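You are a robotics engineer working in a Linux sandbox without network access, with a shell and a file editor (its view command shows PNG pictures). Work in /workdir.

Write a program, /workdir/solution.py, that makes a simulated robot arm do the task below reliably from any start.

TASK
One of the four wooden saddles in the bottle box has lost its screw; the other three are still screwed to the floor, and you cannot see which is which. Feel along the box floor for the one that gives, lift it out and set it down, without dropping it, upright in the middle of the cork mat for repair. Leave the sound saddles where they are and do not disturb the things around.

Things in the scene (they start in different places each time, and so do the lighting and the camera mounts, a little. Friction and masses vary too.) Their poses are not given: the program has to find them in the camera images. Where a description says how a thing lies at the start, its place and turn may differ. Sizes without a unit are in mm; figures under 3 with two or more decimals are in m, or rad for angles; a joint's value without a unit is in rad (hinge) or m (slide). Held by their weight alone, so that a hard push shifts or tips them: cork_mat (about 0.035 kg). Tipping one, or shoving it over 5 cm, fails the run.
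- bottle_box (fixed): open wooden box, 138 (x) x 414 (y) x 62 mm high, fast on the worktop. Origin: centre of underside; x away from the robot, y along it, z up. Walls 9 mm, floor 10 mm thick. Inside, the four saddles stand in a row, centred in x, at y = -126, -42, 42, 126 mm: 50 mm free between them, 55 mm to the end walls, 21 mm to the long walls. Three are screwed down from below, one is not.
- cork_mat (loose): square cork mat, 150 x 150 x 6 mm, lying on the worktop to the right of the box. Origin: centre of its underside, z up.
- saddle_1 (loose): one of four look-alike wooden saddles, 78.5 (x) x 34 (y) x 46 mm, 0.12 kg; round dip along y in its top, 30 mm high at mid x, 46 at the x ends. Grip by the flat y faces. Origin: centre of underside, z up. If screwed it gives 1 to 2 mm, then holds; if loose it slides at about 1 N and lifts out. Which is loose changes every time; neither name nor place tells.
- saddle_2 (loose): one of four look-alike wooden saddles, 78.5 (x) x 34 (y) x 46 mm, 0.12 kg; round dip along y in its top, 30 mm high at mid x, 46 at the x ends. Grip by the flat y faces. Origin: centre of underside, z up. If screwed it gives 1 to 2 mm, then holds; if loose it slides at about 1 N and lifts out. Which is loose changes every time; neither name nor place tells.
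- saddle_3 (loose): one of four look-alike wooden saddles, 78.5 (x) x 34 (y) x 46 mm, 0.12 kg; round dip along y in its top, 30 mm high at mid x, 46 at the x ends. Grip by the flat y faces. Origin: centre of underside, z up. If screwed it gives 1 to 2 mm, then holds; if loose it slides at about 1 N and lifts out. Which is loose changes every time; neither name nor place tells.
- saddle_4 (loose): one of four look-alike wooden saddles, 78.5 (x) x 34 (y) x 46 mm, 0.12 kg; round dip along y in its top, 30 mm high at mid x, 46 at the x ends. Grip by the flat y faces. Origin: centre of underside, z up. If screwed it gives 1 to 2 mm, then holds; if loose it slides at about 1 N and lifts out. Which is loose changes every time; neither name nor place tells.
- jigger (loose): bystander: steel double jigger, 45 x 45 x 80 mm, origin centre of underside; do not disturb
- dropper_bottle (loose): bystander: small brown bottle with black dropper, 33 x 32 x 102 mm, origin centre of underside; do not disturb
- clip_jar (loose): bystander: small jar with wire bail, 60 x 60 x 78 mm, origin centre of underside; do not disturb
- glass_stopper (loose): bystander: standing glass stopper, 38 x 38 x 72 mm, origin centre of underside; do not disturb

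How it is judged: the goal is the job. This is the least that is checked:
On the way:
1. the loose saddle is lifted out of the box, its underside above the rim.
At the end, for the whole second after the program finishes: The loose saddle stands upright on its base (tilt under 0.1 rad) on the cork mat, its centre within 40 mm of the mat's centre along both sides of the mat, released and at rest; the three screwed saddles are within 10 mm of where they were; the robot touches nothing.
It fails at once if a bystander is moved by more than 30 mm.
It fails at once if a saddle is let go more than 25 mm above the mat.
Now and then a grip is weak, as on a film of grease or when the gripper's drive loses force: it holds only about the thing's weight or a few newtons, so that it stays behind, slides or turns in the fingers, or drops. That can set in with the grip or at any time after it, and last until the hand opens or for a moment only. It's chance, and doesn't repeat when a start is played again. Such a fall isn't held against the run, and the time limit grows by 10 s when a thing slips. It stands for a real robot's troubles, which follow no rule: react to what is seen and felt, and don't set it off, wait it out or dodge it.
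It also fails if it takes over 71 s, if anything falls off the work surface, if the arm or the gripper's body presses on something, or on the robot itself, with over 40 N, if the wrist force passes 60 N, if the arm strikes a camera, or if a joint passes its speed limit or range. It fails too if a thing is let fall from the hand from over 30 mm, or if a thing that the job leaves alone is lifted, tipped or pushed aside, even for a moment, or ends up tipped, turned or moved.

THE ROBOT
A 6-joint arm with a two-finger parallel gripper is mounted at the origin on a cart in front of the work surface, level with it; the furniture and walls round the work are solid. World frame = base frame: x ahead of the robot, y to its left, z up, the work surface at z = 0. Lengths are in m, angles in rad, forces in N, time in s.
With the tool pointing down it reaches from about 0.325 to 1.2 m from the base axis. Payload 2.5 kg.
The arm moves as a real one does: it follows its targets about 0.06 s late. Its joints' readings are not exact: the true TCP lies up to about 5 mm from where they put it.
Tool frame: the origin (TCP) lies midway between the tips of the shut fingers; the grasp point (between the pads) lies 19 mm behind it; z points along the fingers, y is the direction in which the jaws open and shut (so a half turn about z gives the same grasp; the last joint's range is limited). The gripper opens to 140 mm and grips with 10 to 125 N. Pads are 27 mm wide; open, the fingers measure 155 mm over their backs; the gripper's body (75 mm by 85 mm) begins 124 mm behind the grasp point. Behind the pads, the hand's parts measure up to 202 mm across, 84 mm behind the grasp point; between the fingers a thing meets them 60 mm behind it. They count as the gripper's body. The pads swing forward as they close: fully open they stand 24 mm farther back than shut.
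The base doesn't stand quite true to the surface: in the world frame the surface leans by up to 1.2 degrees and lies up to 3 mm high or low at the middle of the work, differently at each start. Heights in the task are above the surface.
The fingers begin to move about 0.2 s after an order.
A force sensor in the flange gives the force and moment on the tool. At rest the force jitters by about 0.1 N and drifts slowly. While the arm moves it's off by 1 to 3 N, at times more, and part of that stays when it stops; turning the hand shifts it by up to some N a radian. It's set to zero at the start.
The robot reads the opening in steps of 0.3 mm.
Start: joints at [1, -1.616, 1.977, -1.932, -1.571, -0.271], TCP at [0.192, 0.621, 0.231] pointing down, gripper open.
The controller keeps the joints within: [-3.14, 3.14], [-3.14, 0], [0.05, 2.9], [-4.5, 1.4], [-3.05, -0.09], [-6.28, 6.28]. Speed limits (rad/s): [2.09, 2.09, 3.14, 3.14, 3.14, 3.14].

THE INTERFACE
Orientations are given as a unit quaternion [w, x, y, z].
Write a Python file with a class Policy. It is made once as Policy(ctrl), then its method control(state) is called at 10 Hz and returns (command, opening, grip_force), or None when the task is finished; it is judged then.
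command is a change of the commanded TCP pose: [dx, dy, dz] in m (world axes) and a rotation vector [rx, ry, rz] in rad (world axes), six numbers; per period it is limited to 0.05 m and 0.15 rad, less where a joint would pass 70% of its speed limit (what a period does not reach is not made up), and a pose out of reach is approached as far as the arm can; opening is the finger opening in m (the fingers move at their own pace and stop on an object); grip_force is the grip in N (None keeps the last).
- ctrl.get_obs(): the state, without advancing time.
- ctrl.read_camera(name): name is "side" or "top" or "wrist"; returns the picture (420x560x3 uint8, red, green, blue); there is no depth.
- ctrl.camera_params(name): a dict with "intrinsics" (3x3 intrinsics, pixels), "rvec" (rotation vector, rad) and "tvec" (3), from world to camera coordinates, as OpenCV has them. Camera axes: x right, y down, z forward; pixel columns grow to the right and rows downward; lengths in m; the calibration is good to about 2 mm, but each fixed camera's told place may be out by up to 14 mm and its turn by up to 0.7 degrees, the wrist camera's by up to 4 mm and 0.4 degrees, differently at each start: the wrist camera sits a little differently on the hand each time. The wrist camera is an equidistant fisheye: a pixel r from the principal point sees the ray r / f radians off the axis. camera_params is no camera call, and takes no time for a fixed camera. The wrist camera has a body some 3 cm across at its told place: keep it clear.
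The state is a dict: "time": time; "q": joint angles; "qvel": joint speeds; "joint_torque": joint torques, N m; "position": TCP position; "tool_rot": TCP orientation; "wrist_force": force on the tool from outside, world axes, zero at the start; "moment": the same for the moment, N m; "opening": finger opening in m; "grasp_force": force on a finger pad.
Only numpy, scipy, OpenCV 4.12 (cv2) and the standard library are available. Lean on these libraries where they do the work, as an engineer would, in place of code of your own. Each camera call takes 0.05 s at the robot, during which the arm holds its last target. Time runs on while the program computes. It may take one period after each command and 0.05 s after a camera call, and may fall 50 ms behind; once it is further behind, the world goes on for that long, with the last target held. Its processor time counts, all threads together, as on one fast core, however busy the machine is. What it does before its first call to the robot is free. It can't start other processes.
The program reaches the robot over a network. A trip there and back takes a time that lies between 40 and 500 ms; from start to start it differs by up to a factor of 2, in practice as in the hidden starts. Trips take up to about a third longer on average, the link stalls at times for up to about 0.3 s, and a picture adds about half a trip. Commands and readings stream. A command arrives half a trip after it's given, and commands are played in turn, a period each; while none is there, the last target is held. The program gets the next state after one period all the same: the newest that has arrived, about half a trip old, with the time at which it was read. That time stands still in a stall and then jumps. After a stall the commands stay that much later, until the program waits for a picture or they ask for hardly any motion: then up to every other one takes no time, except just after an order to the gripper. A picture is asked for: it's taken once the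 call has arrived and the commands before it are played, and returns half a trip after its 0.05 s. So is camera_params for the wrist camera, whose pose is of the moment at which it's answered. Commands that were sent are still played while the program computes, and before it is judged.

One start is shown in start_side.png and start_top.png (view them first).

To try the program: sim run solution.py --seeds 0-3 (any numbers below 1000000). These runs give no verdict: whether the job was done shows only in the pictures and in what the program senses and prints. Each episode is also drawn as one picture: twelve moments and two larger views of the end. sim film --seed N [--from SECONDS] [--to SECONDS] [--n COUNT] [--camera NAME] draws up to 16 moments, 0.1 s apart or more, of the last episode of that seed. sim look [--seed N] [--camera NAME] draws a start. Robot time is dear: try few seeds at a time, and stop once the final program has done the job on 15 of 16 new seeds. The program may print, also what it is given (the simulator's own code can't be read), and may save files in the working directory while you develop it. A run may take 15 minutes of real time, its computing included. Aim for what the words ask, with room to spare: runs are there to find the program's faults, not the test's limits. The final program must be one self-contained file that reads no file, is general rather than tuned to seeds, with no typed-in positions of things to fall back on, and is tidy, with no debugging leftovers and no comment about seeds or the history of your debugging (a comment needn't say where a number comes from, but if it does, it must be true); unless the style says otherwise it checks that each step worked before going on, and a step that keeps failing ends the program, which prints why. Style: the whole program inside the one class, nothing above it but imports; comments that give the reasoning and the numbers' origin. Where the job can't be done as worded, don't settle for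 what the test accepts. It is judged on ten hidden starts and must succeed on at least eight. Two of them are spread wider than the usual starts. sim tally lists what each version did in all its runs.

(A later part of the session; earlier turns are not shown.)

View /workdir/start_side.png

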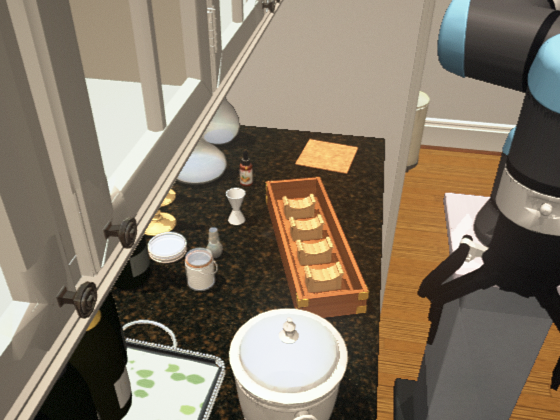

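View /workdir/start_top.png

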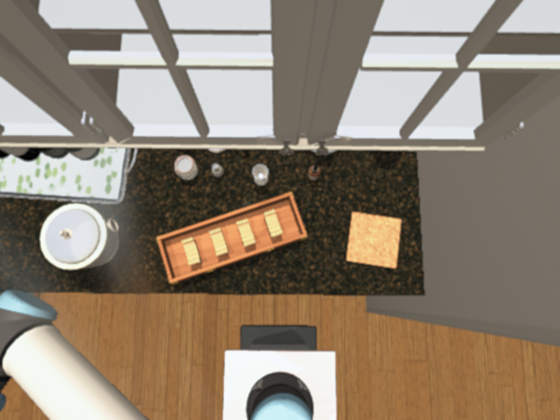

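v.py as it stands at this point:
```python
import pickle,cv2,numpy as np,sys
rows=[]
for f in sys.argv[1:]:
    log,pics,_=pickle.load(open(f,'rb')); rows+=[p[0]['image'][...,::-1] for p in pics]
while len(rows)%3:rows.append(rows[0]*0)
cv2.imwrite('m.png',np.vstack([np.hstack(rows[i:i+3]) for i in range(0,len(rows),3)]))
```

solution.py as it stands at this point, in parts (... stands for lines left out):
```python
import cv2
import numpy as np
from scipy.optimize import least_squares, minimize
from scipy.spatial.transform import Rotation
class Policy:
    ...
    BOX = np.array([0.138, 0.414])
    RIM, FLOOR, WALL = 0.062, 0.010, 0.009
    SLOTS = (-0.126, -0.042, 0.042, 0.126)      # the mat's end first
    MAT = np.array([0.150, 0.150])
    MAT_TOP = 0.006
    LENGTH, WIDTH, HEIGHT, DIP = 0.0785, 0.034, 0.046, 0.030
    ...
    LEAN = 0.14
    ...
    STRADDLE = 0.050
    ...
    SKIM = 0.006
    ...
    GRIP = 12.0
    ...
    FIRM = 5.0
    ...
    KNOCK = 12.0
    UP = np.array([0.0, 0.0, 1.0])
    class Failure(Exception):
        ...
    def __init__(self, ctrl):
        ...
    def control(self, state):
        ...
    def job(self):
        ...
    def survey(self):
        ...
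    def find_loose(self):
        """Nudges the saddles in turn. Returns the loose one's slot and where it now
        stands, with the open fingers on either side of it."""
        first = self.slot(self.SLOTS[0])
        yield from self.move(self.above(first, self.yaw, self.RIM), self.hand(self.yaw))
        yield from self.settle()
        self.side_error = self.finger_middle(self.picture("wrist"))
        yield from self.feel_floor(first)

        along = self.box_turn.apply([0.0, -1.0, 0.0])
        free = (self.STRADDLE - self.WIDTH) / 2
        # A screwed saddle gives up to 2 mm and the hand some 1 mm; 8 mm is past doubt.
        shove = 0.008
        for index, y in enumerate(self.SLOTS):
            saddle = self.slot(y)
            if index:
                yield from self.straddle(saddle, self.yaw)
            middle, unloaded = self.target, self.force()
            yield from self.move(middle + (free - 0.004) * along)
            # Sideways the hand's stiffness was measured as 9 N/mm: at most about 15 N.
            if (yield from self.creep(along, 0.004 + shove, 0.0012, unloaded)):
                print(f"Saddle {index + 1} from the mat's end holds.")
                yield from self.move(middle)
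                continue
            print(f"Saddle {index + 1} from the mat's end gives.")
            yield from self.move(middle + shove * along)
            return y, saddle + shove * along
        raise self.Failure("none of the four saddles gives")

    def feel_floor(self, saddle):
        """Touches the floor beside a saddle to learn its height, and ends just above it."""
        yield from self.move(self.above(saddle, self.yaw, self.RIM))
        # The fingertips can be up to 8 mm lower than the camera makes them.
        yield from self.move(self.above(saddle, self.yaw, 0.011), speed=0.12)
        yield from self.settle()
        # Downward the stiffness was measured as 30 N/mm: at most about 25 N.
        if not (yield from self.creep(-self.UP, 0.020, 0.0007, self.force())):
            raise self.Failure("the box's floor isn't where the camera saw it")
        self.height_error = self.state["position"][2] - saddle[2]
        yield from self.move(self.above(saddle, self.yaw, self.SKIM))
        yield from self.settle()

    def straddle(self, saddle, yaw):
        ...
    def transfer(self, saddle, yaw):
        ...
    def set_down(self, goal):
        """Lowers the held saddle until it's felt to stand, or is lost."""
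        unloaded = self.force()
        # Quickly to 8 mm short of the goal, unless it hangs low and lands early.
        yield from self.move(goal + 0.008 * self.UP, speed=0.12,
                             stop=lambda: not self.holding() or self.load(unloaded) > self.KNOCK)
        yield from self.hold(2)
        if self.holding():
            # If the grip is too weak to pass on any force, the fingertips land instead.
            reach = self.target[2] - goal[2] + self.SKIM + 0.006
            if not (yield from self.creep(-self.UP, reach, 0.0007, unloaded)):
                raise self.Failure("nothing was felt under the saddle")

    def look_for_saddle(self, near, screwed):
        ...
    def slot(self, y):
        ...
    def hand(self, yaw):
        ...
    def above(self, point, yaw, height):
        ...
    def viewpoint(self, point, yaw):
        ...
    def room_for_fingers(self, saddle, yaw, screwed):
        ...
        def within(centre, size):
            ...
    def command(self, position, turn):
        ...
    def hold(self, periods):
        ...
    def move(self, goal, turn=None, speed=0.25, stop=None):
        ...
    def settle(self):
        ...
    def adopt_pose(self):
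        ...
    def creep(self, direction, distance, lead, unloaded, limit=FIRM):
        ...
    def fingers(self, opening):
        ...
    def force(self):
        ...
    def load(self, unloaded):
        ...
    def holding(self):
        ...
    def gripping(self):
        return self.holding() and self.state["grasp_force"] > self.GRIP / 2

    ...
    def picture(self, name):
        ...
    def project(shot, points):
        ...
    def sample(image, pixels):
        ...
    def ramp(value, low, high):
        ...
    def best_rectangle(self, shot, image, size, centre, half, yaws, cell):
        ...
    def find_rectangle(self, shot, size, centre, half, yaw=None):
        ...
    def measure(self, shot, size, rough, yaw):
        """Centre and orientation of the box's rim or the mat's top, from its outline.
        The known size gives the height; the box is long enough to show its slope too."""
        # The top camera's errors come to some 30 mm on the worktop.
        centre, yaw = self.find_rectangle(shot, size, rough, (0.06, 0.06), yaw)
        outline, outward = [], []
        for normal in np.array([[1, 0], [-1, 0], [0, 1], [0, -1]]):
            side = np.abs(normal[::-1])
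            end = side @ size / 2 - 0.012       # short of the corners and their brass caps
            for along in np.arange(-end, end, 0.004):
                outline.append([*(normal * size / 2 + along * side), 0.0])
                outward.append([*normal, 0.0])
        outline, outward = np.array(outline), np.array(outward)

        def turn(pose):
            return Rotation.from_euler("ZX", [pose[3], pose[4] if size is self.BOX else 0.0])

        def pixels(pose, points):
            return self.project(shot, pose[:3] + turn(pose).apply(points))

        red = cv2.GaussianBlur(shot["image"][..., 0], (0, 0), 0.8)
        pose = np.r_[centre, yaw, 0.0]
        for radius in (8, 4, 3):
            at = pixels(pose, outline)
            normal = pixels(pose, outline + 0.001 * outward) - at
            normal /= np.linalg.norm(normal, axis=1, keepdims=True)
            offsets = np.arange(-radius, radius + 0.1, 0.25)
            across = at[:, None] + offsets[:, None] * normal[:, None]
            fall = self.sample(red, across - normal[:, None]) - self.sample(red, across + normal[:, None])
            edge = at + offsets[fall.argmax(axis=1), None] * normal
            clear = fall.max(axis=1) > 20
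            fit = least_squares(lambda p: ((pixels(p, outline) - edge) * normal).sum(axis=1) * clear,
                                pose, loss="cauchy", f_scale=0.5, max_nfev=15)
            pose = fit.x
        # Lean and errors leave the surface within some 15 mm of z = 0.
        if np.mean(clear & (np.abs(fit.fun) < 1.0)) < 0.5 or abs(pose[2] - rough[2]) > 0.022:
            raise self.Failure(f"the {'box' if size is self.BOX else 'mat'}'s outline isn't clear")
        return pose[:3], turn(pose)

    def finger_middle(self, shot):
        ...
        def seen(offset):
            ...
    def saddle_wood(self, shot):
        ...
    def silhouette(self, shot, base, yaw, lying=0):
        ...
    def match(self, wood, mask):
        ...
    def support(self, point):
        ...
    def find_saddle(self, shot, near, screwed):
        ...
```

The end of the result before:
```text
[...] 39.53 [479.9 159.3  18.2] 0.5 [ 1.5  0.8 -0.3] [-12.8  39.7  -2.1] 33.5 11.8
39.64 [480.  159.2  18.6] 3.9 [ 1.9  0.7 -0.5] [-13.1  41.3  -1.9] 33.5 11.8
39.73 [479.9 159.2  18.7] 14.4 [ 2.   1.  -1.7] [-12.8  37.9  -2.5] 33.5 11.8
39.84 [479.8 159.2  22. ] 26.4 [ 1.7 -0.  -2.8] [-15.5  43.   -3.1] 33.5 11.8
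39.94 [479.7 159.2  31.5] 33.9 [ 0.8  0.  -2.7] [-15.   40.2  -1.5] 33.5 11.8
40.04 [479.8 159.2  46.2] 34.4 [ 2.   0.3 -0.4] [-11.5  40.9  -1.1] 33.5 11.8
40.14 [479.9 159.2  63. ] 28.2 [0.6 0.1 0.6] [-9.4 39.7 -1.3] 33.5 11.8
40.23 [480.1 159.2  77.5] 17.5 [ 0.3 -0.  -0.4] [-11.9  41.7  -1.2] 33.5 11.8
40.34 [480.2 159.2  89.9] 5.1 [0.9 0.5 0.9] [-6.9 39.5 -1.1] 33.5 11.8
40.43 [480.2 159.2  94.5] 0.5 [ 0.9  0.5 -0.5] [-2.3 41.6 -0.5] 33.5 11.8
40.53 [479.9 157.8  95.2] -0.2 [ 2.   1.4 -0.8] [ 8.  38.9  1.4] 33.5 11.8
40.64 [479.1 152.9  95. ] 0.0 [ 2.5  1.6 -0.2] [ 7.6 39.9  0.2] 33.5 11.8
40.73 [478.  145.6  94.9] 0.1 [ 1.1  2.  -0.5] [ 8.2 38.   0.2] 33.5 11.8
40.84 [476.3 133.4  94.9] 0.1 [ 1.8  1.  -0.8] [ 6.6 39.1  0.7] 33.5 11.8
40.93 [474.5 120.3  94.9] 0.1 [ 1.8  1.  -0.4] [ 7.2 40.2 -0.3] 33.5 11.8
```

```bash
cd /workdir; python3 - <<'E'
s=open('solution.py').read()
def R(a,b):
    global s
    assert s.count(a)==1,(a,s.count(a)); s=s.replace(a,b)
R('''        return self.holding() and self.state["grasp_force"] > self.GRIP / 2''','''        """Holding firmly: a sound grip reads about the ordered force or more, a weak one less."""
        return self.holding() and self.state["grasp_force"] > 0.8 * self.GRIP''')
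R("self.move(goal + 0.008 * self.UP, speed=0.12,","self.move([*goal[:2], min(self.target[2], goal[2] + 0.008)], speed=0.12,")
R("# Sideways the hand's stiffness was measured as 9 N/mm: at most about 15 N.","# Sideways the hand's stiffness was measured as 9 N/mm: at most about 16 N.")
R("# Lean and errors leave the surface within some 15 mm of z = 0.","# The surface's lean and the robot's errors shift heights by some 20 mm at most.")
R("# The fingertips can be up to 8 mm lower than the camera makes them.","# Allow for the fingertips being some 8 mm lower than the camera makes them.")
R('''        yield from self.move(self.above(first, self.yaw, self.RIM), self.hand(self.yaw))''','''        yield from self.move(self.above(first, self.yaw, self.RIM))''')
R('''            print(f"Saddle {index + 1} from the mat's end gives.")
''','''            print(f"Saddle {index + 1} from the mat's end gives.")
            # Back off until the pushed saddle is midway between the fingers again.
''')
open('solution.py','w').write(s)
E
cat > inj3.py <<'E'

_B2=Policy
class Policy(_B2):
    n=0
    def transfer(s,saddle,yaw):
        s.n+=1; print('try',s.n,s.state['time'])
        if s.n==1:
            m,y=s.mat,s.yaw; s.mat=m+np.array([.0,.15,-.006]); s.yaw=y+.3
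            r=yield from super().transfer(saddle,yaw); s.mat,s.yaw=m,y; return r+np.array([0,-.07,0])
        return (yield from super().transfer(saddle,yaw))
E
cat solution.py devtail.py inj3.py > inj.py; sim run inj.py --seeds 200; cat solution.py
```

```text
seed 200: ran (35.68 s, 0.42 s of it while the program computed)
  peaks (forces smoothed over 0.04 s; joint_speed as a share of its limit): {'wrist_N': 22.87, 'joint_speed': 0.47}
  printed:
    d/r_1799227947233.pkl
    Saddle 1 from the mat's end gives.
    try 1 14.7333
    t 22.7333 saddle (np.float64(0.6821859145698357), array([ 0.4837, -0.0978, -0.0016]), np.float64(0.2271789515650811), False)
    The saddle isn't in the middle of the mat: taking it again.
    try 2 25.1167
    t 34.0167 saddle (np.float64(0.8387125715810221), array([ 0.4829, -0.2478,  0.0044]), np.float64(-0.13668923354610268), False)
    Done: the saddle stands 1 mm from the mat's middle.
    box [0.4595 0.1925 0.0058] -0.1326388004801307 mat [ 0.4836 -0.2488  0.0044] tint [0.7043 0.6426] err -0.0006999999999999836 0.003949604336978122
seed 200 drawn, picture: /workdir/pics/film_25_200.png
1 run
import cv2
import numpy as np
from scipy.optimize import least_squares, minimize
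from scipy.spatial.transform import Rotation


class Policy:
    """Finds the unscrewed saddle by feel and stands it on the cork mat.

    The top camera finds box and mat roughly, the wrist camera exactly. The open
    fingers straddle one saddle after another just above the box floor and nudge
    it sideways; the one that gives is gripped, carried over and set down.
    The job is one generator that yields a pose change per control period.
    Lengths are in m, angles in rad, forces in N.
    """

    # Sizes, from the task.
    BOX = np.array([0.138, 0.414])
    RIM, FLOOR, WALL = 0.062, 0.010, 0.009
    SLOTS = (-0.126, -0.042, 0.042, 0.126)      # the mat's end first
    MAT = np.array([0.150, 0.150])
    MAT_TOP = 0.006
    LENGTH, WIDTH, HEIGHT, DIP = 0.0785, 0.034, 0.046, 0.030

    # A wall cabinet hangs over the back of the worktop. Leaning the hand about the
    # jaws' axis keeps the wrist some 5 cm farther from it; the pads stay upright.
    LEAN = 0.14
    # 8 mm free on each side of a saddle, and narrow enough that a finger misses
    # the next saddle at the end of a nudge.
    STRADDLE = 0.050
    # Fingertips above the floor: low, so that a nudge slides and doesn't tip.
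    SKIM = 0.006
    # Ample for a 1.2 N saddle, yet light enough that it would slide in the pads
    # before a jam brought the wrist near its 60 N.
    GRIP = 12.0
    # Above the sensor's error in motion (up to 3 N) and a loose saddle's 1 N.
    FIRM = 5.0
    # In quicker moves the error can be larger, so only this counts as a knock.
    KNOCK = 12.0
    UP = np.array([0.0, 0.0, 1.0])

    class Failure(Exception):
        """A step that can't be done; it ends the program."""

    def __init__(self, ctrl):
        self.ctrl = ctrl
        self.state = None
        self.target = self.turn = None          # commanded TCP position and orientation
        self.opening = self.STRADDLE
        self.box = self.box_turn = None         # middle of the box's floor, orientation
        self.yaw = None                         # the box's turn about the vertical
        self.mat = self.mat_turn = None         # middle of the mat's top, orientation
        self.box_tint = None                    # green/red and blue/green of the box's wood
        # The wrist camera's mounting error (up to 4 mm), measured during the run.
        self.side_error = self.height_error = 0.0
        self.steps = self.job()

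    def control(self, state):
        self.state = state
        try:
            return next(self.steps), self.opening, self.GRIP
        except StopIteration:
            return None
        except self.Failure as why:
            print(f"Stopped: {why}.")
            return None

    # ------------------------------------------------------------------ the job

    def job(self):
        self.adopt_pose()
        yield from self.survey()
        slot, saddle = yield from self.find_loose()
        screwed = [self.slot(y) for y in self.SLOTS if y != slot]
        yaw = self.yaw
        for _ in range(4):
            last_seen = yield from self.transfer(saddle, yaw)
            saddle, yaw = yield from self.look_for_saddle(last_seen, screwed)
            off_centre = np.abs(self.mat_turn.inv().apply(saddle - self.mat)[:2]).max()
            if off_centre < 0.020:
                print(f"Done: the saddle stands {off_centre * 1000:.0f} mm from the mat's middle.")
                return
            if not self.room_for_fingers(saddle, yaw, screwed):
                raise self.Failure("the saddle has come to rest where the fingers can't get round it")
            print("The saddle isn't in the middle of the mat: taking it again.")
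            yield from self.straddle(saddle, yaw)
        raise self.Failure("the saddle slipped in four tries")

    def survey(self):
        """Finds the box and the mat."""
        top = self.picture("top")
        # The window takes in the whole worktop that the arm can reach.
        box, self.yaw = self.find_rectangle(top, self.BOX, [0.55, 0.0, self.RIM], (0.3, 0.45))
        mat, mat_yaw = self.find_rectangle(top, self.MAT, [0.55, 0.0, self.MAT_TOP], (0.35, 0.5))

        # Cross at the starting height, which clears all that stands on the worktop.
        view = self.viewpoint(box - self.RIM * self.UP, self.yaw)
        yield from self.move([*view[:2], self.target[2]], self.hand(self.yaw), speed=0.4)
        yield from self.move(view)
        yield from self.settle()
        shot = self.picture("wrist")
        rim, self.box_turn = self.measure(shot, self.BOX, box, self.yaw)
        self.box = rim - self.box_turn.apply((self.RIM - self.FLOOR) * self.UP)
        self.yaw = self.box_turn.as_euler("ZYX")[0]
        # The bare floor between and beside the saddles shows the wood's tint in this light.
        bare = [[x, y, 0.0] for x in np.linspace(-0.04, 0.04, 9) for y in (-0.084, 0.0, 0.084)]
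        colour = self.sample(cv2.blur(shot["image"], (5, 5)),
                             self.project(shot, self.box + self.box_turn.apply(bare))[None])[0]
        self.box_tint = np.median(colour[:, 1:] / (colour[:, :2] + 1e-3), axis=0)

        # Look from the box's side of the mat, away from the wall beyond it.
        yield from self.move(self.viewpoint(mat + [0.0, 0.04, 0.0], self.yaw), speed=0.35)
        yield from self.settle()
        self.mat, self.mat_turn = self.measure(self.picture("wrist"), self.MAT, mat, mat_yaw)

    def find_loose(self):
        """Nudges the saddles in turn. Returns the loose one's slot and where it now
        stands, with the open fingers on either side of it."""
        first = self.slot(self.SLOTS[0])
        yield from self.move(self.above(first, self.yaw, self.RIM))
        yield from self.settle()
        self.side_error = self.finger_middle(self.picture("wrist"))
        yield from self.feel_floor(first)

        along = self.box_turn.apply([0.0, -1.0, 0.0])
        free = (self.STRADDLE - self.WIDTH) / 2
        # A screwed saddle gives up to 2 mm and the hand some 1 mm; 8 mm is past doubt.
        shove = 0.008
        for index, y in enumerate(self.SLOTS):
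            saddle = self.slot(y)
            if index:
                yield from self.straddle(saddle, self.yaw)
            middle, unloaded = self.target, self.force()
            yield from self.move(middle + (free - 0.004) * along)
            # Sideways the hand's stiffness was measured as 9 N/mm: at most about 16 N.
            if (yield from self.creep(along, 0.004 + shove, 0.0012, unloaded)):
                print(f"Saddle {index + 1} from the mat's end holds.")
                yield from self.move(middle)
                continue
            print(f"Saddle {index + 1} from the mat's end gives.")
            # Back off until the pushed saddle is midway between the fingers again.
            yield from self.move(middle + shove * along)
            return y, saddle + shove * along
        raise self.Failure("none of the four saddles gives")

    def feel_floor(self, saddle):
        """Touches the floor beside a saddle to learn its height, and ends just above it."""
        yield from self.move(self.above(saddle, self.yaw, self.RIM))
        # Allow for the fingertips being some 8 mm lower than the camera makes them.
        yield from self.move(self.above(saddle, self.yaw, 0.011), speed=0.12)
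        yield from self.settle()
        # Downward the stiffness was measured as 30 N/mm: at most about 25 N.
        if not (yield from self.creep(-self.UP, 0.020, 0.0007, self.force())):
            raise self.Failure("the box's floor isn't where the camera saw it")
        self.height_error = self.state["position"][2] - saddle[2]
        yield from self.move(self.above(saddle, self.yaw, self.SKIM))
        yield from self.settle()

    def straddle(self, saddle, yaw):
        """Goes up, over and down until the open fingers stand on either side of a saddle."""
        self.opening = self.STRADDLE
        over = self.above(saddle, yaw, 0.0)
        over[2] = self.above(self.box, yaw, self.RIM)[2]      # 10 mm above the rim
        if self.target[2] < over[2]:
            yield from self.move([*self.target[:2], over[2]])
        yield from self.move(over, self.hand(yaw))
        yield from self.settle()
        unloaded = self.force()
        if not (yield from self.move(self.above(saddle, yaw, self.SKIM), speed=0.12,
                                     stop=lambda: self.load(unloaded) > self.KNOCK)):
            yield from self.move(over)
            raise self.Failure("the fingers met something on the way down beside a saddle")
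        yield from self.settle()

    def transfer(self, saddle, yaw):
        """Grips the straddled saddle, takes it to the mat and lets go. Returns the
        place on the surface near which it should now be, also if it slipped."""
        yield from self.fingers(0.0)
        low = self.target
        if not self.holding():
            print("The fingers closed on nothing.")
            yield from self.fingers(self.STRADDLE)
            return saddle
        # The first 4 mm by feel: a saddle that is fast after all must not be wrenched.
        if (yield from self.creep(self.UP, 0.004, 0.0012, self.force(), self.KNOCK)):
            yield from self.fingers(self.STRADDLE)
            raise self.Failure("the saddle gave sideways but doesn't lift")

        # The underside goes 28 mm above the rim: the pads overlap the saddle by 24 mm,
        # so it clears even if it has slid to the very fingertips.
        high = self.above(self.box, yaw, self.RIM - self.FLOOR + 0.028 + self.SKIM)[2]
        yield from self.move([*low[:2], high], stop=lambda: not self.gripping())
        if self.gripping():
            goal = self.above(self.mat, self.yaw, self.SKIM)
            yield from self.move([*goal[:2], high], self.hand(self.yaw), speed=0.3,
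                                 stop=lambda: not self.holding())
        else:
            print("The grip is weak: breaking off the lift.")
            goal = low
            yield from self.hold(4)             # time for emptied fingers to shut
        if self.holding():
            yield from self.set_down(goal)
        if not self.holding():
            print("The saddle slipped out of the fingers.")
        yield from self.fingers(self.STRADDLE)
        return np.array([*self.target[:2], saddle[2]])

    def set_down(self, goal):
        """Lowers the held saddle until it's felt to stand, or is lost."""
        unloaded = self.force()
        # Quickly to 8 mm short of the goal, unless it hangs low and lands early.
        yield from self.move([*goal[:2], min(self.target[2], goal[2] + 0.008)], speed=0.12,
                             stop=lambda: not self.holding() or self.load(unloaded) > self.KNOCK)
        yield from self.hold(2)
        if self.holding():
            # If the grip is too weak to pass on any force, the fingertips land instead.
            reach = self.target[2] - goal[2] + self.SKIM + 0.006
            if not (yield from self.creep(-self.UP, reach, 0.0007, unloaded)):
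                raise self.Failure("nothing was felt under the saddle")

    def look_for_saddle(self, near, screwed):
        """Backs off and returns where the loose saddle stands, and its yaw."""
        view = self.viewpoint(near, self.yaw)
        yield from self.move([*self.target[:2], view[2]])
        yield from self.move(view, self.hand(self.yaw))
        yield from self.settle()
        match, saddle, yaw, lying = self.find_saddle(self.picture("wrist"), near, screwed)
        if match < 0.45:
            raise self.Failure("the loose saddle can't be seen")
        if lying:
            raise self.Failure("the saddle has fallen on its side")
        return saddle, yaw

    # ------------------------------------------------------------------ places

    def slot(self, y):
        return self.box + self.box_turn.apply([0.0, y, 0.0])

    def hand(self, yaw):
        """Pointing down, jaws across a saddle of this yaw, camera on the far side."""
        return Rotation.from_euler("ZYX", [yaw, -self.LEAN, np.pi])

    def above(self, point, yaw, height):
        """The TCP position that puts the fingertips this high over a point that was seen."""
        return (point - self.hand(yaw).apply([0.0, self.side_error, 0.0])
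                + (height + self.height_error) * self.UP)

    def viewpoint(self, point, yaw):
        """From here the wrist camera sees a point on the surface clear of the fingers,
        and the whole box at once, while it stays below the cabinet."""
        view = point + Rotation.from_euler("z", yaw).apply([-0.07, 0.0, 0.13])
        # The leaning wrist must stay outside the arm's inner reach of 0.325.
        view[:2] *= max(1.0, 0.39 / np.hypot(*view[:2]))
        return view

    def room_for_fingers(self, saddle, yaw, screwed):
        """Whether the straddling fingers (27 mm wide, allowed 13 mm of thickness) would
        miss the box's walls and the screwed saddles."""
        footprint = [[x, side * (self.STRADDLE / 2 + y), 0.0] for x in (-0.015, 0.0, 0.015)
                     for side in (-1, 1) for y in (0.0, 0.006, 0.013)]
        footprint = saddle + Rotation.from_euler("z", yaw).apply(footprint)

        def within(centre, size):
            offsets = self.box_turn.inv().apply(footprint - centre)[:, :2]
            return np.all(np.abs(offsets) < np.array(size) / 2, axis=1)

        on_wall = within(self.box, self.BOX + 0.004) & ~within(self.box, self.BOX - 2 * self.WALL - 0.004)
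        return not (on_wall.any() or any(within(other, (self.LENGTH + 0.004, self.WIDTH + 0.004)).any()
                                         for other in screwed))

    # ------------------------------------------------------------------ motion and touch

    def command(self, position, turn):
        change = np.r_[position - self.target, (turn * self.turn.inv()).as_rotvec()]
        self.target, self.turn = position, turn
        return change

    def hold(self, periods):
        for _ in range(periods):
            yield np.zeros(6)

    def move(self, goal, turn=None, speed=0.25, stop=None):
        """A straight move with a cosine speed profile. False if stop() ended it early."""
        start, start_turn = self.target, self.turn
        way = np.asarray(goal) - start
        spin = np.zeros(3) if turn is None else (turn * start_turn.inv()).as_rotvec()
        length = np.linalg.norm(way)
        # Peaks of `speed`, 1 rad/s and 1 m/s^2 keep the joints below the controller's clipping.
        seconds = np.pi / 2 * max(length / speed, np.linalg.norm(spin), np.sqrt(2 * length))
        periods = int(np.ceil(10 * seconds))
        for i in range(1, periods + 1):
            if stop and stop():
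                return False
            share = (1 - np.cos(np.pi * i / periods)) / 2
            yield self.command(start + share * way, Rotation.from_rotvec(share * spin) * start_turn)
        return True

    def settle(self):
        """Waits until the arm reports that it rests at its target. If it isn't there
        after 2 s, the controller has clipped a command, and the rest is ordered anew."""
        for _ in range(3):
            for _ in range(20):
                yield np.zeros(6)
                if (np.linalg.norm(self.state["position"] - self.target) < 0.0005
                        and np.abs(self.state["qvel"]).max() < 0.02):
                    return
            goal, turn = self.target, self.turn
            self.adopt_pose()
            yield from self.move(goal, turn, speed=0.15)
        raise self.Failure("the arm doesn't reach its target")

    def adopt_pose(self):
        self.target = np.array(self.state["position"])
        self.turn = Rotation.from_quat(self.state["tool_rot"], scalar_first=True)

    def creep(self, direction, distance, lead, unloaded, limit=FIRM):
        """Advances until something resists (True) or the distance is covered (False).

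        The target is never more than `lead` ahead of the newest reading, so however late
        the readings come, the force overshoots by no more than lead times stiffness.
        """
        end = self.target + distance * direction
        pressed = 0
        for _ in range(200):
            pressed = pressed + 1 if (unloaded - self.force()) @ direction > limit else 0
            if pressed == 3:                    # it lasts at rest, so it isn't sensor error
                return True
            if not pressed and (end - self.state["position"]) @ direction < 0.0003:
                return False
            ahead = (self.target - self.state["position"]) @ direction
            step = 0.0 if pressed else max(0.0, min(lead - ahead, (end - self.target) @ direction))
            yield self.command(self.target + step * direction, self.turn)
        raise self.Failure("the arm doesn't follow")

    def fingers(self, opening):
        """Orders an opening and waits until the fingers have moved and stopped."""
        self.opening = opening
        yield from self.hold(3)
        for _ in range(15):
            before = self.state
            yield np.zeros(6)
            now = self.state
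            arrived = abs(now["opening"] - opening) < 0.002 or (opening == 0.0 and self.holding())
            if arrived and now["time"] > before["time"] and abs(now["opening"] - before["opening"]) < 0.0005:
                return
        if opening:
            raise self.Failure("the fingers don't open")

    def force(self):
        return np.array(self.state["wrist_force"])

    def load(self, unloaded):
        return np.linalg.norm(self.force() - unloaded)

    def holding(self):
        return abs(self.state["opening"] - self.WIDTH) < 0.005

    def gripping(self):
        """Holding firmly: a sound grip reads about the ordered force or more, a weak one less."""
        return self.holding() and self.state["grasp_force"] > 0.8 * self.GRIP

    # ------------------------------------------------------------------ vision

    def picture(self, name):
        image = self.ctrl.read_camera(name).astype(np.float32)
        camera = self.ctrl.camera_params(name)
        return {"image": image, "fisheye": name == "wrist", "K": np.array(camera["intrinsics"]),
                "R": Rotation.from_rotvec(camera["rvec"]).as_matrix(), "t": np.array(camera["tvec"])}

    @staticmethod
    def project(shot, points):
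        """World points (..., 3) to pixels (..., 2)."""
        seen = points @ shot["R"].T + shot["t"]
        across, depth = seen[..., :2], seen[..., 2:]
        radius = np.linalg.norm(across, axis=-1, keepdims=True) + 1e-12
        scale = np.arctan2(radius, depth) / radius if shot["fisheye"] else 1 / depth
        return across * scale * np.diag(shot["K"])[:2] + shot["K"][:2, 2]

    @staticmethod
    def sample(image, pixels):
        return cv2.remap(image, pixels.astype(np.float32), None, cv2.INTER_LINEAR)

    @staticmethod
    def ramp(value, low, high):
        return np.clip((value - low) / (high - low), 0.0, 1.0)

    def best_rectangle(self, shot, image, size, centre, half, yaws, cell):
        """The level rectangle near `centre` whose inside in `image` most exceeds its border
        on the worst of its four sides: that contrast, its centre and its yaw.
        Taking the worst side rules out patches of larger things, such as the room's floor."""
        rows, columns = np.round(np.array(size) / cell).astype(int) | 1
        margin = max(rows, columns) // 2 + 3
        reach = (np.array(half) / cell).astype(int) + margin
        x, y = np.mgrid[-reach[0]:reach[0] + 1, -reach[1]:reach[1] + 1] * cell
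        window = np.s_[margin:-margin, margin:-margin]
        found = []
        for yaw in yaws:
            c, s = np.cos(yaw), np.sin(yaw)
            grid = np.dstack([c * x - s * y, s * x + c * y, np.zeros_like(x)]) + centre
            plan = self.sample(image, self.project(shot, grid))
            sides = [np.roll(cv2.blur(plan, strip), sign * (cells // 2 + 2), axis)
                     for strip, cells, axis in (((columns, 3), rows, 0), ((3, rows), columns, 1))
                     for sign in (-1, 1)]
            contrast = (cv2.blur(plan, (columns, rows)) - np.max(sides, axis=0))[window]
            _, best, _, (column, row) = cv2.minMaxLoc(contrast)
            found.append((best, grid[window][row, column], yaw))
        return max(found, key=lambda candidate: candidate[0])

    def find_rectangle(self, shot, size, centre, half, yaw=None):
        """Rough centre and yaw of the box or the mat, warm-coloured on the dark worktop."""
        # Warm and bright together, as glare can throw a dim warm halo round bright things.
        red, green, blue = cv2.split(shot["image"])
        warm = np.sqrt(self.ramp(red - blue, 15, 80) * self.ramp(green, 30, 230))
        yaws = np.radians(np.arange(-44, 45, 4)) if yaw is None else yaw + np.radians(np.arange(-6, 7))
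        contrast, centre, yaw = self.best_rectangle(shot, warm, size, centre, half, yaws, 0.005)
        if contrast < 0.15:
            raise self.Failure(f"no {'box' if size is self.BOX else 'mat'} in the picture")
        return centre, yaw

    def measure(self, shot, size, rough, yaw):
        """Centre and orientation of the box's rim or the mat's top, from its outline.
        The known size gives the height; the box is long enough to show its slope too."""
        # The top camera's errors come to some 30 mm on the worktop.
        centre, yaw = self.find_rectangle(shot, size, rough, (0.06, 0.06), yaw)
        outline, outward = [], []
        for normal in np.array([[1, 0], [-1, 0], [0, 1], [0, -1]]):
            side = np.abs(normal[::-1])
            end = side @ size / 2 - 0.012       # short of the corners and their brass caps
            for along in np.arange(-end, end, 0.004):
                outline.append([*(normal * size / 2 + along * side), 0.0])
                outward.append([*normal, 0.0])
        outline, outward = np.array(outline), np.array(outward)

        def turn(pose):
            return Rotation.from_euler("ZX", [pose[3], pose[4] if size is self.BOX else 0.0])

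        def pixels(pose, points):
            return self.project(shot, pose[:3] + turn(pose).apply(points))

        red = cv2.GaussianBlur(shot["image"][..., 0], (0, 0), 0.8)
        pose = np.r_[centre, yaw, 0.0]
        for radius in (8, 4, 3):
            at = pixels(pose, outline)
            normal = pixels(pose, outline + 0.001 * outward) - at
            normal /= np.linalg.norm(normal, axis=1, keepdims=True)
            offsets = np.arange(-radius, radius + 0.1, 0.25)
            across = at[:, None] + offsets[:, None] * normal[:, None]
            fall = self.sample(red, across - normal[:, None]) - self.sample(red, across + normal[:, None])
            edge = at + offsets[fall.argmax(axis=1), None] * normal
            clear = fall.max(axis=1) > 20
            fit = least_squares(lambda p: ((pixels(p, outline) - edge) * normal).sum(axis=1) * clear,
                                pose, loss="cauchy", f_scale=0.5, max_nfev=15)
            pose = fit.x
        # The surface's lean and the robot's errors shift heights by some 20 mm at most.
        if np.mean(clear & (np.abs(fit.fun) < 1.0)) < 0.5 or abs(pose[2] - rough[2]) > 0.022:
            raise self.Failure(f"the {'box' if size is self.BOX else 'mat'}'s outline isn't clear")
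        return pose[:3], turn(pose)

    def finger_middle(self, shot):
        """Where, along the jaws' axis, the camera sees the middle of the gap between the
        black fingertips. It's truly at zero, so this is the camera's sideways error."""
        middles = np.arange(-0.007, 0.007, 0.0001)
        light = np.log(cv2.GaussianBlur(shot["image"][..., 1], (0, 0), 0.8) + 10)

        def seen(offset):
            across = np.outer(middles + offset, [0, 1, 0]) + [0, 0, -0.003]
            return self.sample(light, self.project(shot, self.target + self.turn.apply(across))[None])[0]

        half = self.STRADDLE / 2
        falls = [seen(side * (half - 0.001)) - seen(side * (half + 0.001)) for side in (-1, 1)]
        both = np.sqrt(np.maximum(falls[0], 0) * np.maximum(falls[1], 0))
        if both.max() < 0.15:
            raise self.Failure("the fingertips can't be made out")
        return middles[both.argmax()]

    def saddle_wood(self, shot):
        """Per pixel, 0 to 1, how much it looks like a saddle: brighter than the worktop,
        warmer than the wall, paler than the box and not speckled like cork or stone."""
        red, green, blue = cv2.split(cv2.GaussianBlur(shot["image"], (0, 0), 0.8) + 1e-3)
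        overexposed = (red > 245) & (blue < 240)
        warm = np.maximum(self.ramp(1 - blue / red, 0.16, 0.22), overexposed)
        # Colour ratios are the same in shadow; green/red only holds while red isn't clipped.
        pale = np.maximum(self.ramp(green / red - self.box_tint[0], 0.04, 0.08) * (red < 235),
                          self.ramp(blue / green - self.box_tint[1], 0.015, 0.04))
        wood = self.ramp(red, 50, 80) * warm * pale
        # The speckle test also eats into corners and shadows, so the box's inside is spared it.
        rim = [[x * self.BOX[0] / 2, y * self.BOX[1] / 2, self.RIM - self.FLOOR]
               for x, y in ((1, 1), (1, 0), (1, -1), (-1, -1), (-1, 0), (-1, 1))]
        rim = self.project(shot, self.box + self.box_turn.apply(rim)).astype(np.int32)
        speckle = np.sqrt(np.abs(cv2.cornerMinEigenVal(np.log(green + 40), 5)))
        smooth = cv2.dilate(self.ramp(speckle, 0.005, 0.003), np.ones((7, 7), np.uint8))
        wood *= cv2.fillPoly(smooth, [rim], 1.0)
        return cv2.morphologyEx(wood, cv2.MORPH_OPEN, np.ones((5, 5), np.uint8))

    def silhouette(self, shot, base, yaw, lying=0):
        """Mask of a saddle on `base`: upright, or lying on one flat face (+1) or the other (-1)."""
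        x = np.linspace(-0.5, 0.5, 9) * self.LENGTH
        # The dip as a parabola that stops 6 mm short of the ends.
        top = np.minimum(self.HEIGHT, self.DIP + (self.HEIGHT - self.DIP) * (x / (self.LENGTH / 2 - 0.006)) ** 2)
        sections = np.array([[[a, side * self.WIDTH / 2, z] for side in (-1, 1) for z in (0.0, b)]
                             for a, b in zip(x, top)])
        if lying:
            sections = np.dstack([sections[..., 0], lying * (sections[..., 2] - self.HEIGHT / 2),
                                  sections[..., 1] + self.WIDTH / 2])
        corners = self.project(shot, base + sections @ Rotation.from_euler("z", yaw).as_matrix().T)
        corners = np.round(corners * 16).astype(np.int32)
        mask = np.zeros(shot["image"].shape[:2], np.uint8)
        for i in range(len(x) - 1):
            cv2.fillConvexPoly(mask, cv2.convexHull(corners[i:i + 2].reshape(-1, 2)), 1, shift=4)
        return mask

    def match(self, wood, mask):
        """Saddle wood inside a silhouette less that in a 6 pixel border round it."""
        ring = cv2.dilate(mask, np.ones((13, 13), np.uint8)) - mask
        return cv2.mean(wood, mask)[0] - cv2.mean(wood, ring)[0]

    def support(self, point):
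        """The point on the box floor, the mat or the worktop straight below a point."""
        in_box = self.box_turn.inv().apply(point - self.box)
        if np.all(np.abs(in_box[:2]) < self.BOX / 2):
            return point - in_box[2] * self.UP
        # Close beside the mat, part of the saddle or a finger is over it.
        on_mat = np.all(np.abs(self.mat_turn.inv().apply(point - self.mat)[:2]) < self.MAT / 2 + 0.04)
        return np.array([*point[:2], self.mat[2] - (0.0 if on_mat else self.MAT_TOP)])

    def find_saddle(self, shot, near, screwed):
        """The saddle near a point that isn't a screwed one: match, base, yaw, whether lying."""
        wood = self.saddle_wood(shot)
        for other in screwed:
            wood[cv2.dilate(self.silhouette(shot, other, self.yaw), np.ones((3, 3), np.uint8)) > 0] = 0
        _, centre, yaw = self.best_rectangle(shot, wood, (self.LENGTH, self.WIDTH + 0.006),
                                             self.support(near) + self.DIP * self.UP, (0.13, 0.13),
                                             np.radians(np.arange(-90, 90, 10)), 0.003)
        start = np.r_[centre[:2], yaw]
        base = self.support(centre)
        found = []
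        for lying in (0, 1, -1):
            fit = minimize(lambda p: -self.match(wood, self.silhouette(shot, np.r_[p[:2], base[2]], p[2], lying)),
                           start, method="Nelder-Mead",
                           options={"initial_simplex": np.vstack([start, start + np.diag([0.004, 0.004, 0.08])]),
                                    "maxfev": 70})
            found.append((-fit.fun, np.r_[fit.x[:2], base[2]], fit.x[2], bool(lying)))
        return max(found, key=lambda candidate: candidate[0])
```

```bash
cd /workdir; cat > t5.py <<'E'
import pickle,cv2,numpy as np,glob
from solution import *
np.set_printoptions(precision=3,suppress=True)
for f in sorted(glob.glob('d/r_*')):
    log,pics,A=pickle.load(open(f,'rb')); s=Policy(None); s.__dict__.update(A)
    if s.mat is None: continue
    P=dict(pics[2][0],image=cv2.blur(pics[2][0]['image'].astype(np.float32),(3,9)))
    ys=np.arange(-.47,-.39,.0005);o=[]
    for x in (s.mat[0]+.1,):
        v=s.sample(P['image'][...,2],s.project(P,np.c_[ys*0+x,ys,ys*0+s.mat[2]-.006])[None])[0]; o.append(ys[np.argmin(v[4:]-v[:-4])+2])
    print(f[-10:],np.array(o),'mat',s.mat,'yaw %.2f'%s.yaw,'min tcp y %.3f'%min(l[2]['position'][1] for l in log))
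E
python3 t5.py; sim film --seed 114 --from 31 --to 34 --n 4 --camera side
```

```text
359886.pkl [-0.42] mat [ 0.49  -0.173  0.003] yaw 0.16 min tcp y -0.184
394494.pkl [-0.426] mat [ 0.41  -0.269  0.009] yaw -0.19 min tcp y -0.266
426502.pkl [-0.424] mat [ 0.448 -0.321  0.004] yaw -0.22 min tcp y -0.321
463503.pkl [-0.425] mat [ 0.409 -0.234  0.005] yaw 0.16 min tcp y -0.245
497877.pkl [-0.424] mat [ 0.523 -0.303  0.01 ] yaw 0.05 min tcp y -0.305
607276.pkl [-0.421] mat [ 0.507 -0.256  0.006] yaw -0.13 min tcp y -0.257
629733.pkl [-0.422] mat [ 0.484 -0.249  0.004] yaw -0.13 min tcp y -0.250
629735.pkl [-0.425] mat [ 0.428 -0.175  0.003] yaw 0.13 min tcp y -0.183
629742.pkl [-0.425] mat [ 0.414 -0.316 -0.004] yaw 0.33 min tcp y -0.339
629810.pkl [-0.422] mat [ 0.426 -0.304 -0.   ] yaw -0.07 min tcp y -0.305
647944.pkl [-0.421] mat [ 0.472 -0.207  0.003] yaw 0.22 min tcp y -0.222
653657.pkl [-0.421] mat [ 0.452 -0.162  0.006] yaw 0.04 min tcp y -0.166
758167.pkl [-0.421] mat [ 0.484 -0.249  0.004] yaw -0.13 min tcp y -0.250
861645.pkl [-0.425] mat [ 0.414 -0.316 -0.004] yaw 0.33 min tcp y -0.339
947233.pkl [-0.422] mat [ 0.484 -0.249  0.004] yaw -0.13 min tcp y -0.250
picture: /workdir/pics/part_1_114.png
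```

```bash
cd /workdir; python3 - <<'E'
s=open('solution.py').read()
def R(a,b):
    global s
    assert s.count(a)==1,(a,s.count(a)); s=s.replace(a,b)
R('''    def viewpoint(self, point, yaw):''','''    def viewpoint(self, point):''')
R('''        view = point + Rotation.from_euler("z", yaw).apply([-0.07, 0.0, 0.13])
''','''        # Keeping to the box's side of the point stays clear of the wall and the ice bucket.
        inward = 0.0 if self.box is None else np.clip(self.box[1] - point[1], -0.04, 0.04)
        view = point + [-0.07, inward, 0.13]
''')
R("self.viewpoint(box - self.RIM * self.UP, self.yaw)","self.viewpoint(box - self.RIM * self.UP)")
R('''        # Look from the box's side of the mat, away from the wall beyond it.
        yield from self.move(self.viewpoint(mat + [0.0, 0.04, 0.0], self.yaw), speed=0.35)''','''        yield from self.move(self.viewpoint(mat), speed=0.35)''')
R("self.viewpoint(near, self.yaw)","self.viewpoint(near)")
R('''            goal = self.above(self.mat, self.yaw, self.SKIM)
            yield from self.move([*goal[:2], high], self.hand(self.yaw), speed=0.3,''','''            # Squared up, the hand reaches least far towards the wall beyond the mat.
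            goal = self.above(self.mat, 0.0, self.SKIM)
            yield from self.move([*goal[:2], high], self.hand(0.0), speed=0.3,''')
R("which clears all that stands on the worktop.","which is above the ice bucket on the way.")
R("# The wrist camera's mounting error (up to 4 mm), measured during the run.","# Offsets between what the wrist camera sees and where the fingertips go, mostly\n        # from its mounting error; both are measured during the run.")
R('''        yield from self.move(self.above(saddle, self.yaw, self.RIM))
        # Allow''','''        yield from self.move(self.above(saddle, self.yaw, self.RIM))    # now truly centred
        # Allow''')
open('solution.py','w').write(s)
E
sim run solution.py --seeds 3000-3007
```

```text
seed 3000: ran (24.58 s, 0.39 s of it while the program computed)
  peaks (forces smoothed over 0.04 s; joint_speed as a share of its limit): {'wrist_N': 22.34, 'joint_speed': 0.49}
  printed:
    Saddle 1 from the mat's end gives.
    Done: the saddle stands 3 mm from the mat's middle.
seed 3001: ran (5.33 s, 0.2 s of it while the program computed)
  peaks (forces smoothed over 0.04 s; joint_speed as a share of its limit): {'wrist_N': 1.45, 'joint_speed': 0.52}
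  printed:
    Stopped: the box's outline isn't clear.
seed 3002: ran (5.47 s, 0.24 s of it while the program computed)
  peaks (forces smoothed over 0.04 s; joint_speed as a share of its limit): {'wrist_N': 1.44, 'joint_speed': 0.52}
  printed:
    Stopped: the box's outline isn't clear.
seed 3003: ran (34.48 s, 0.33 s of it while the program computed)
  peaks (forces smoothed over 0.04 s; joint_speed as a share of its limit): {'wrist_N': 19.17, 'joint_speed': 0.44}
  printed:
    Saddle 1 from the mat's end holds.
    Saddle 2 from the mat's end holds.
    Saddle 3 from the mat's end gives.
    Done: the saddle stands 1 mm from the mat's middle.
seed 3004: ran (25.87 s, 0.33 s of it while the program computed)
  peaks (forces smoothed over 0.04 s; joint_speed as a share of its limit): {'wrist_N': 25.38, 'joint_speed': 0.47}
  printed:
    Saddle 1 from the mat's end gives.
    Done: the saddle stands 1 mm from the mat's middle.
seed 3005: stopped at 33.12 s: the force at the wrist passed 60 N (33.12 s, 0.22 s of it while the program computed)
  peaks (forces smoothed over 0.04 s; joint_speed as a share of its limit): {'wrist_N': 72.99, 'joint_speed': 0.47}
  printed:
    Saddle 1 from the mat's end holds.
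    Saddle 2 from the mat's end holds.
    Saddle 3 from the mat's end holds.
seed 3006: ran (26.01 s, 0.33 s of it while the program computed)
  peaks (forces smoothed over 0.04 s; joint_speed as a share of its limit): {'wrist_N': 20.74, 'joint_speed': 0.47}
  printed:
    Saddle 1 from the mat's end gives.
    Done: the saddle stands 1 mm from the mat's middle.
seed 3007: ran (25.34 s, 0.3 s of it while the program computed)
  peaks (forces smoothed over 0.04 s; joint_speed as a share of its limit): {'wrist_N': 13.22, 'joint_speed': 0.41}
  printed:
    Saddle 1 from the mat's end gives.
    Done: the saddle stands 0 mm from the mat's middle.
seed 3000 drawn, picture: /workdir/pics/film_33_3000.png
seed 3001 drawn, picture: /workdir/pics/film_33_3001.png
seed 3002 drawn, picture: /workdir/pics/film_33_3002.png
seed 3003 drawn, picture: /workdir/pics/film_33_3003.png
seed 3004 drawn, picture: /workdir/pics/film_33_3004.png
seed 3005 drawn, picture: /workdir/pics/film_33_3005.png
seed 3006 drawn, picture: /workdir/pics/film_33_3006.png
seed 3007 drawn, picture: /workdir/pics/film_33_3007.png
8 run
```

View /workdir/pics/film_33_3005.png

```bash
cd /workdir; sim film --seed 3005 --from 28.5 --to 33.1 --n 12 --camera wrist; cat solution.py devtail.py > dev.py; mkdir -p old; mv d/r_* old/; sim run dev.py --seeds 3001-3002; python3 v.py d/r_*
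```

View /workdir/m.png

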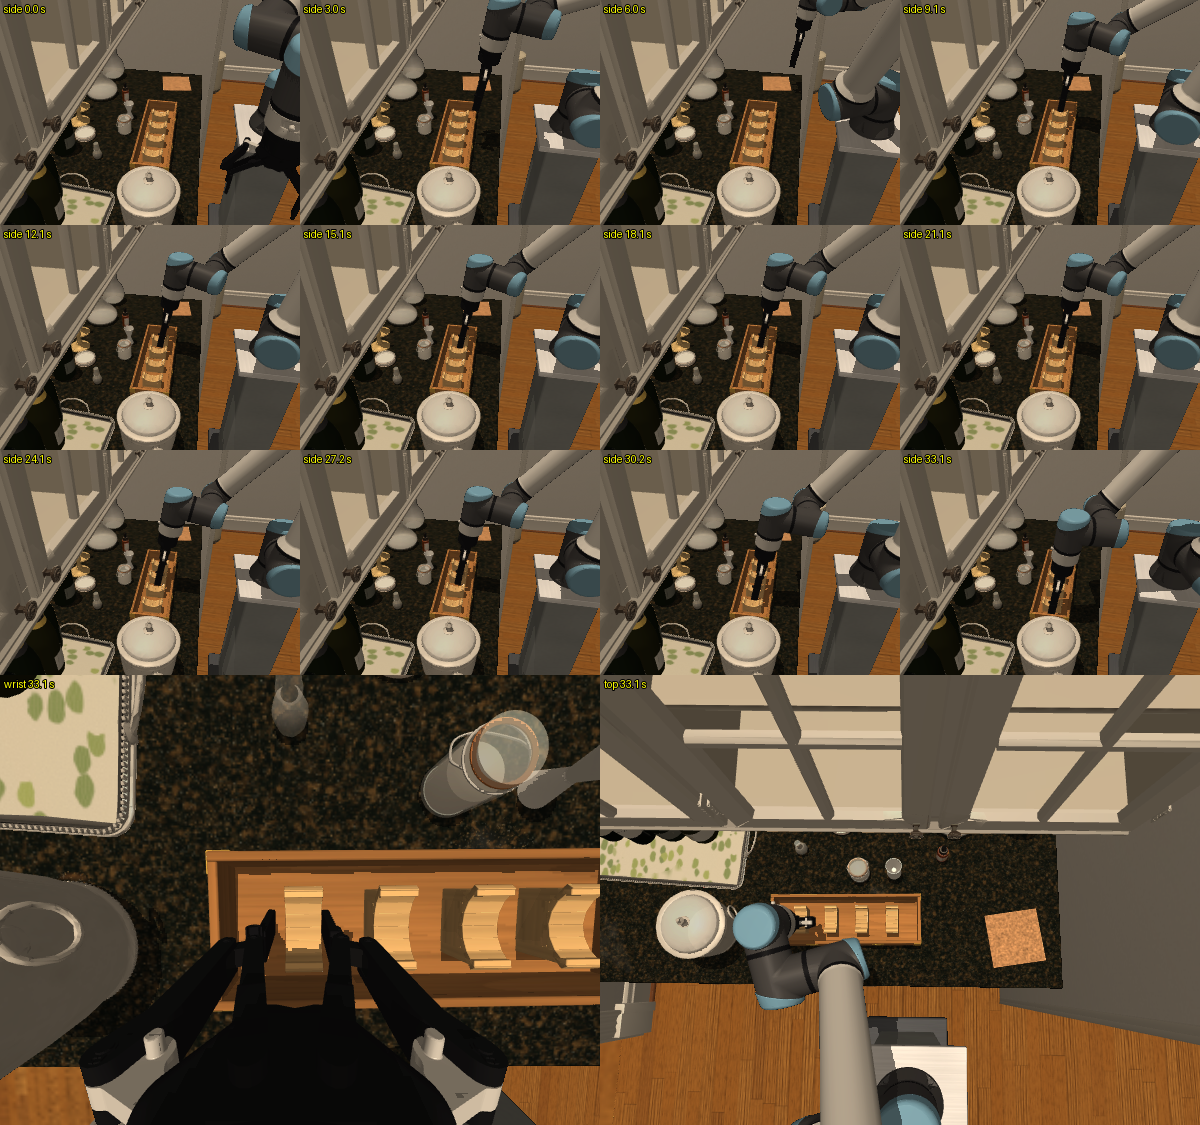

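```text
picture: /workdir/pics/part_2_3005.png
seed 3001: ran (5.32 s, 0.19 s of it while the program computed)
  peaks (forces smoothed over 0.04 s; joint_speed as a share of its limit): {'wrist_N': 1.45, 'joint_speed': 0.52}
  printed:
    d/r_1799228112674.pkl
    Stopped: the box's outline isn't clear.
    box None 0.0 mat None tint None err 0.0 0.0
seed 3002: ran (5.4 s, 0.19 s of it while the program computed)
  peaks (forces smoothed over 0.04 s; joint_speed as a share of its limit): {'wrist_N': 1.43, 'joint_speed': 0.52}
  printed:
    d/r_1799228112667.pkl
    Stopped: the box's outline isn't clear.
    box None -0.13962634015954636 mat None tint None err 0.0 0.0
seed 3001 drawn, picture: /workdir/pics/film_35_3001.png
seed 3002 drawn, picture: /workdir/pics/film_35_3002.png
2 run
```

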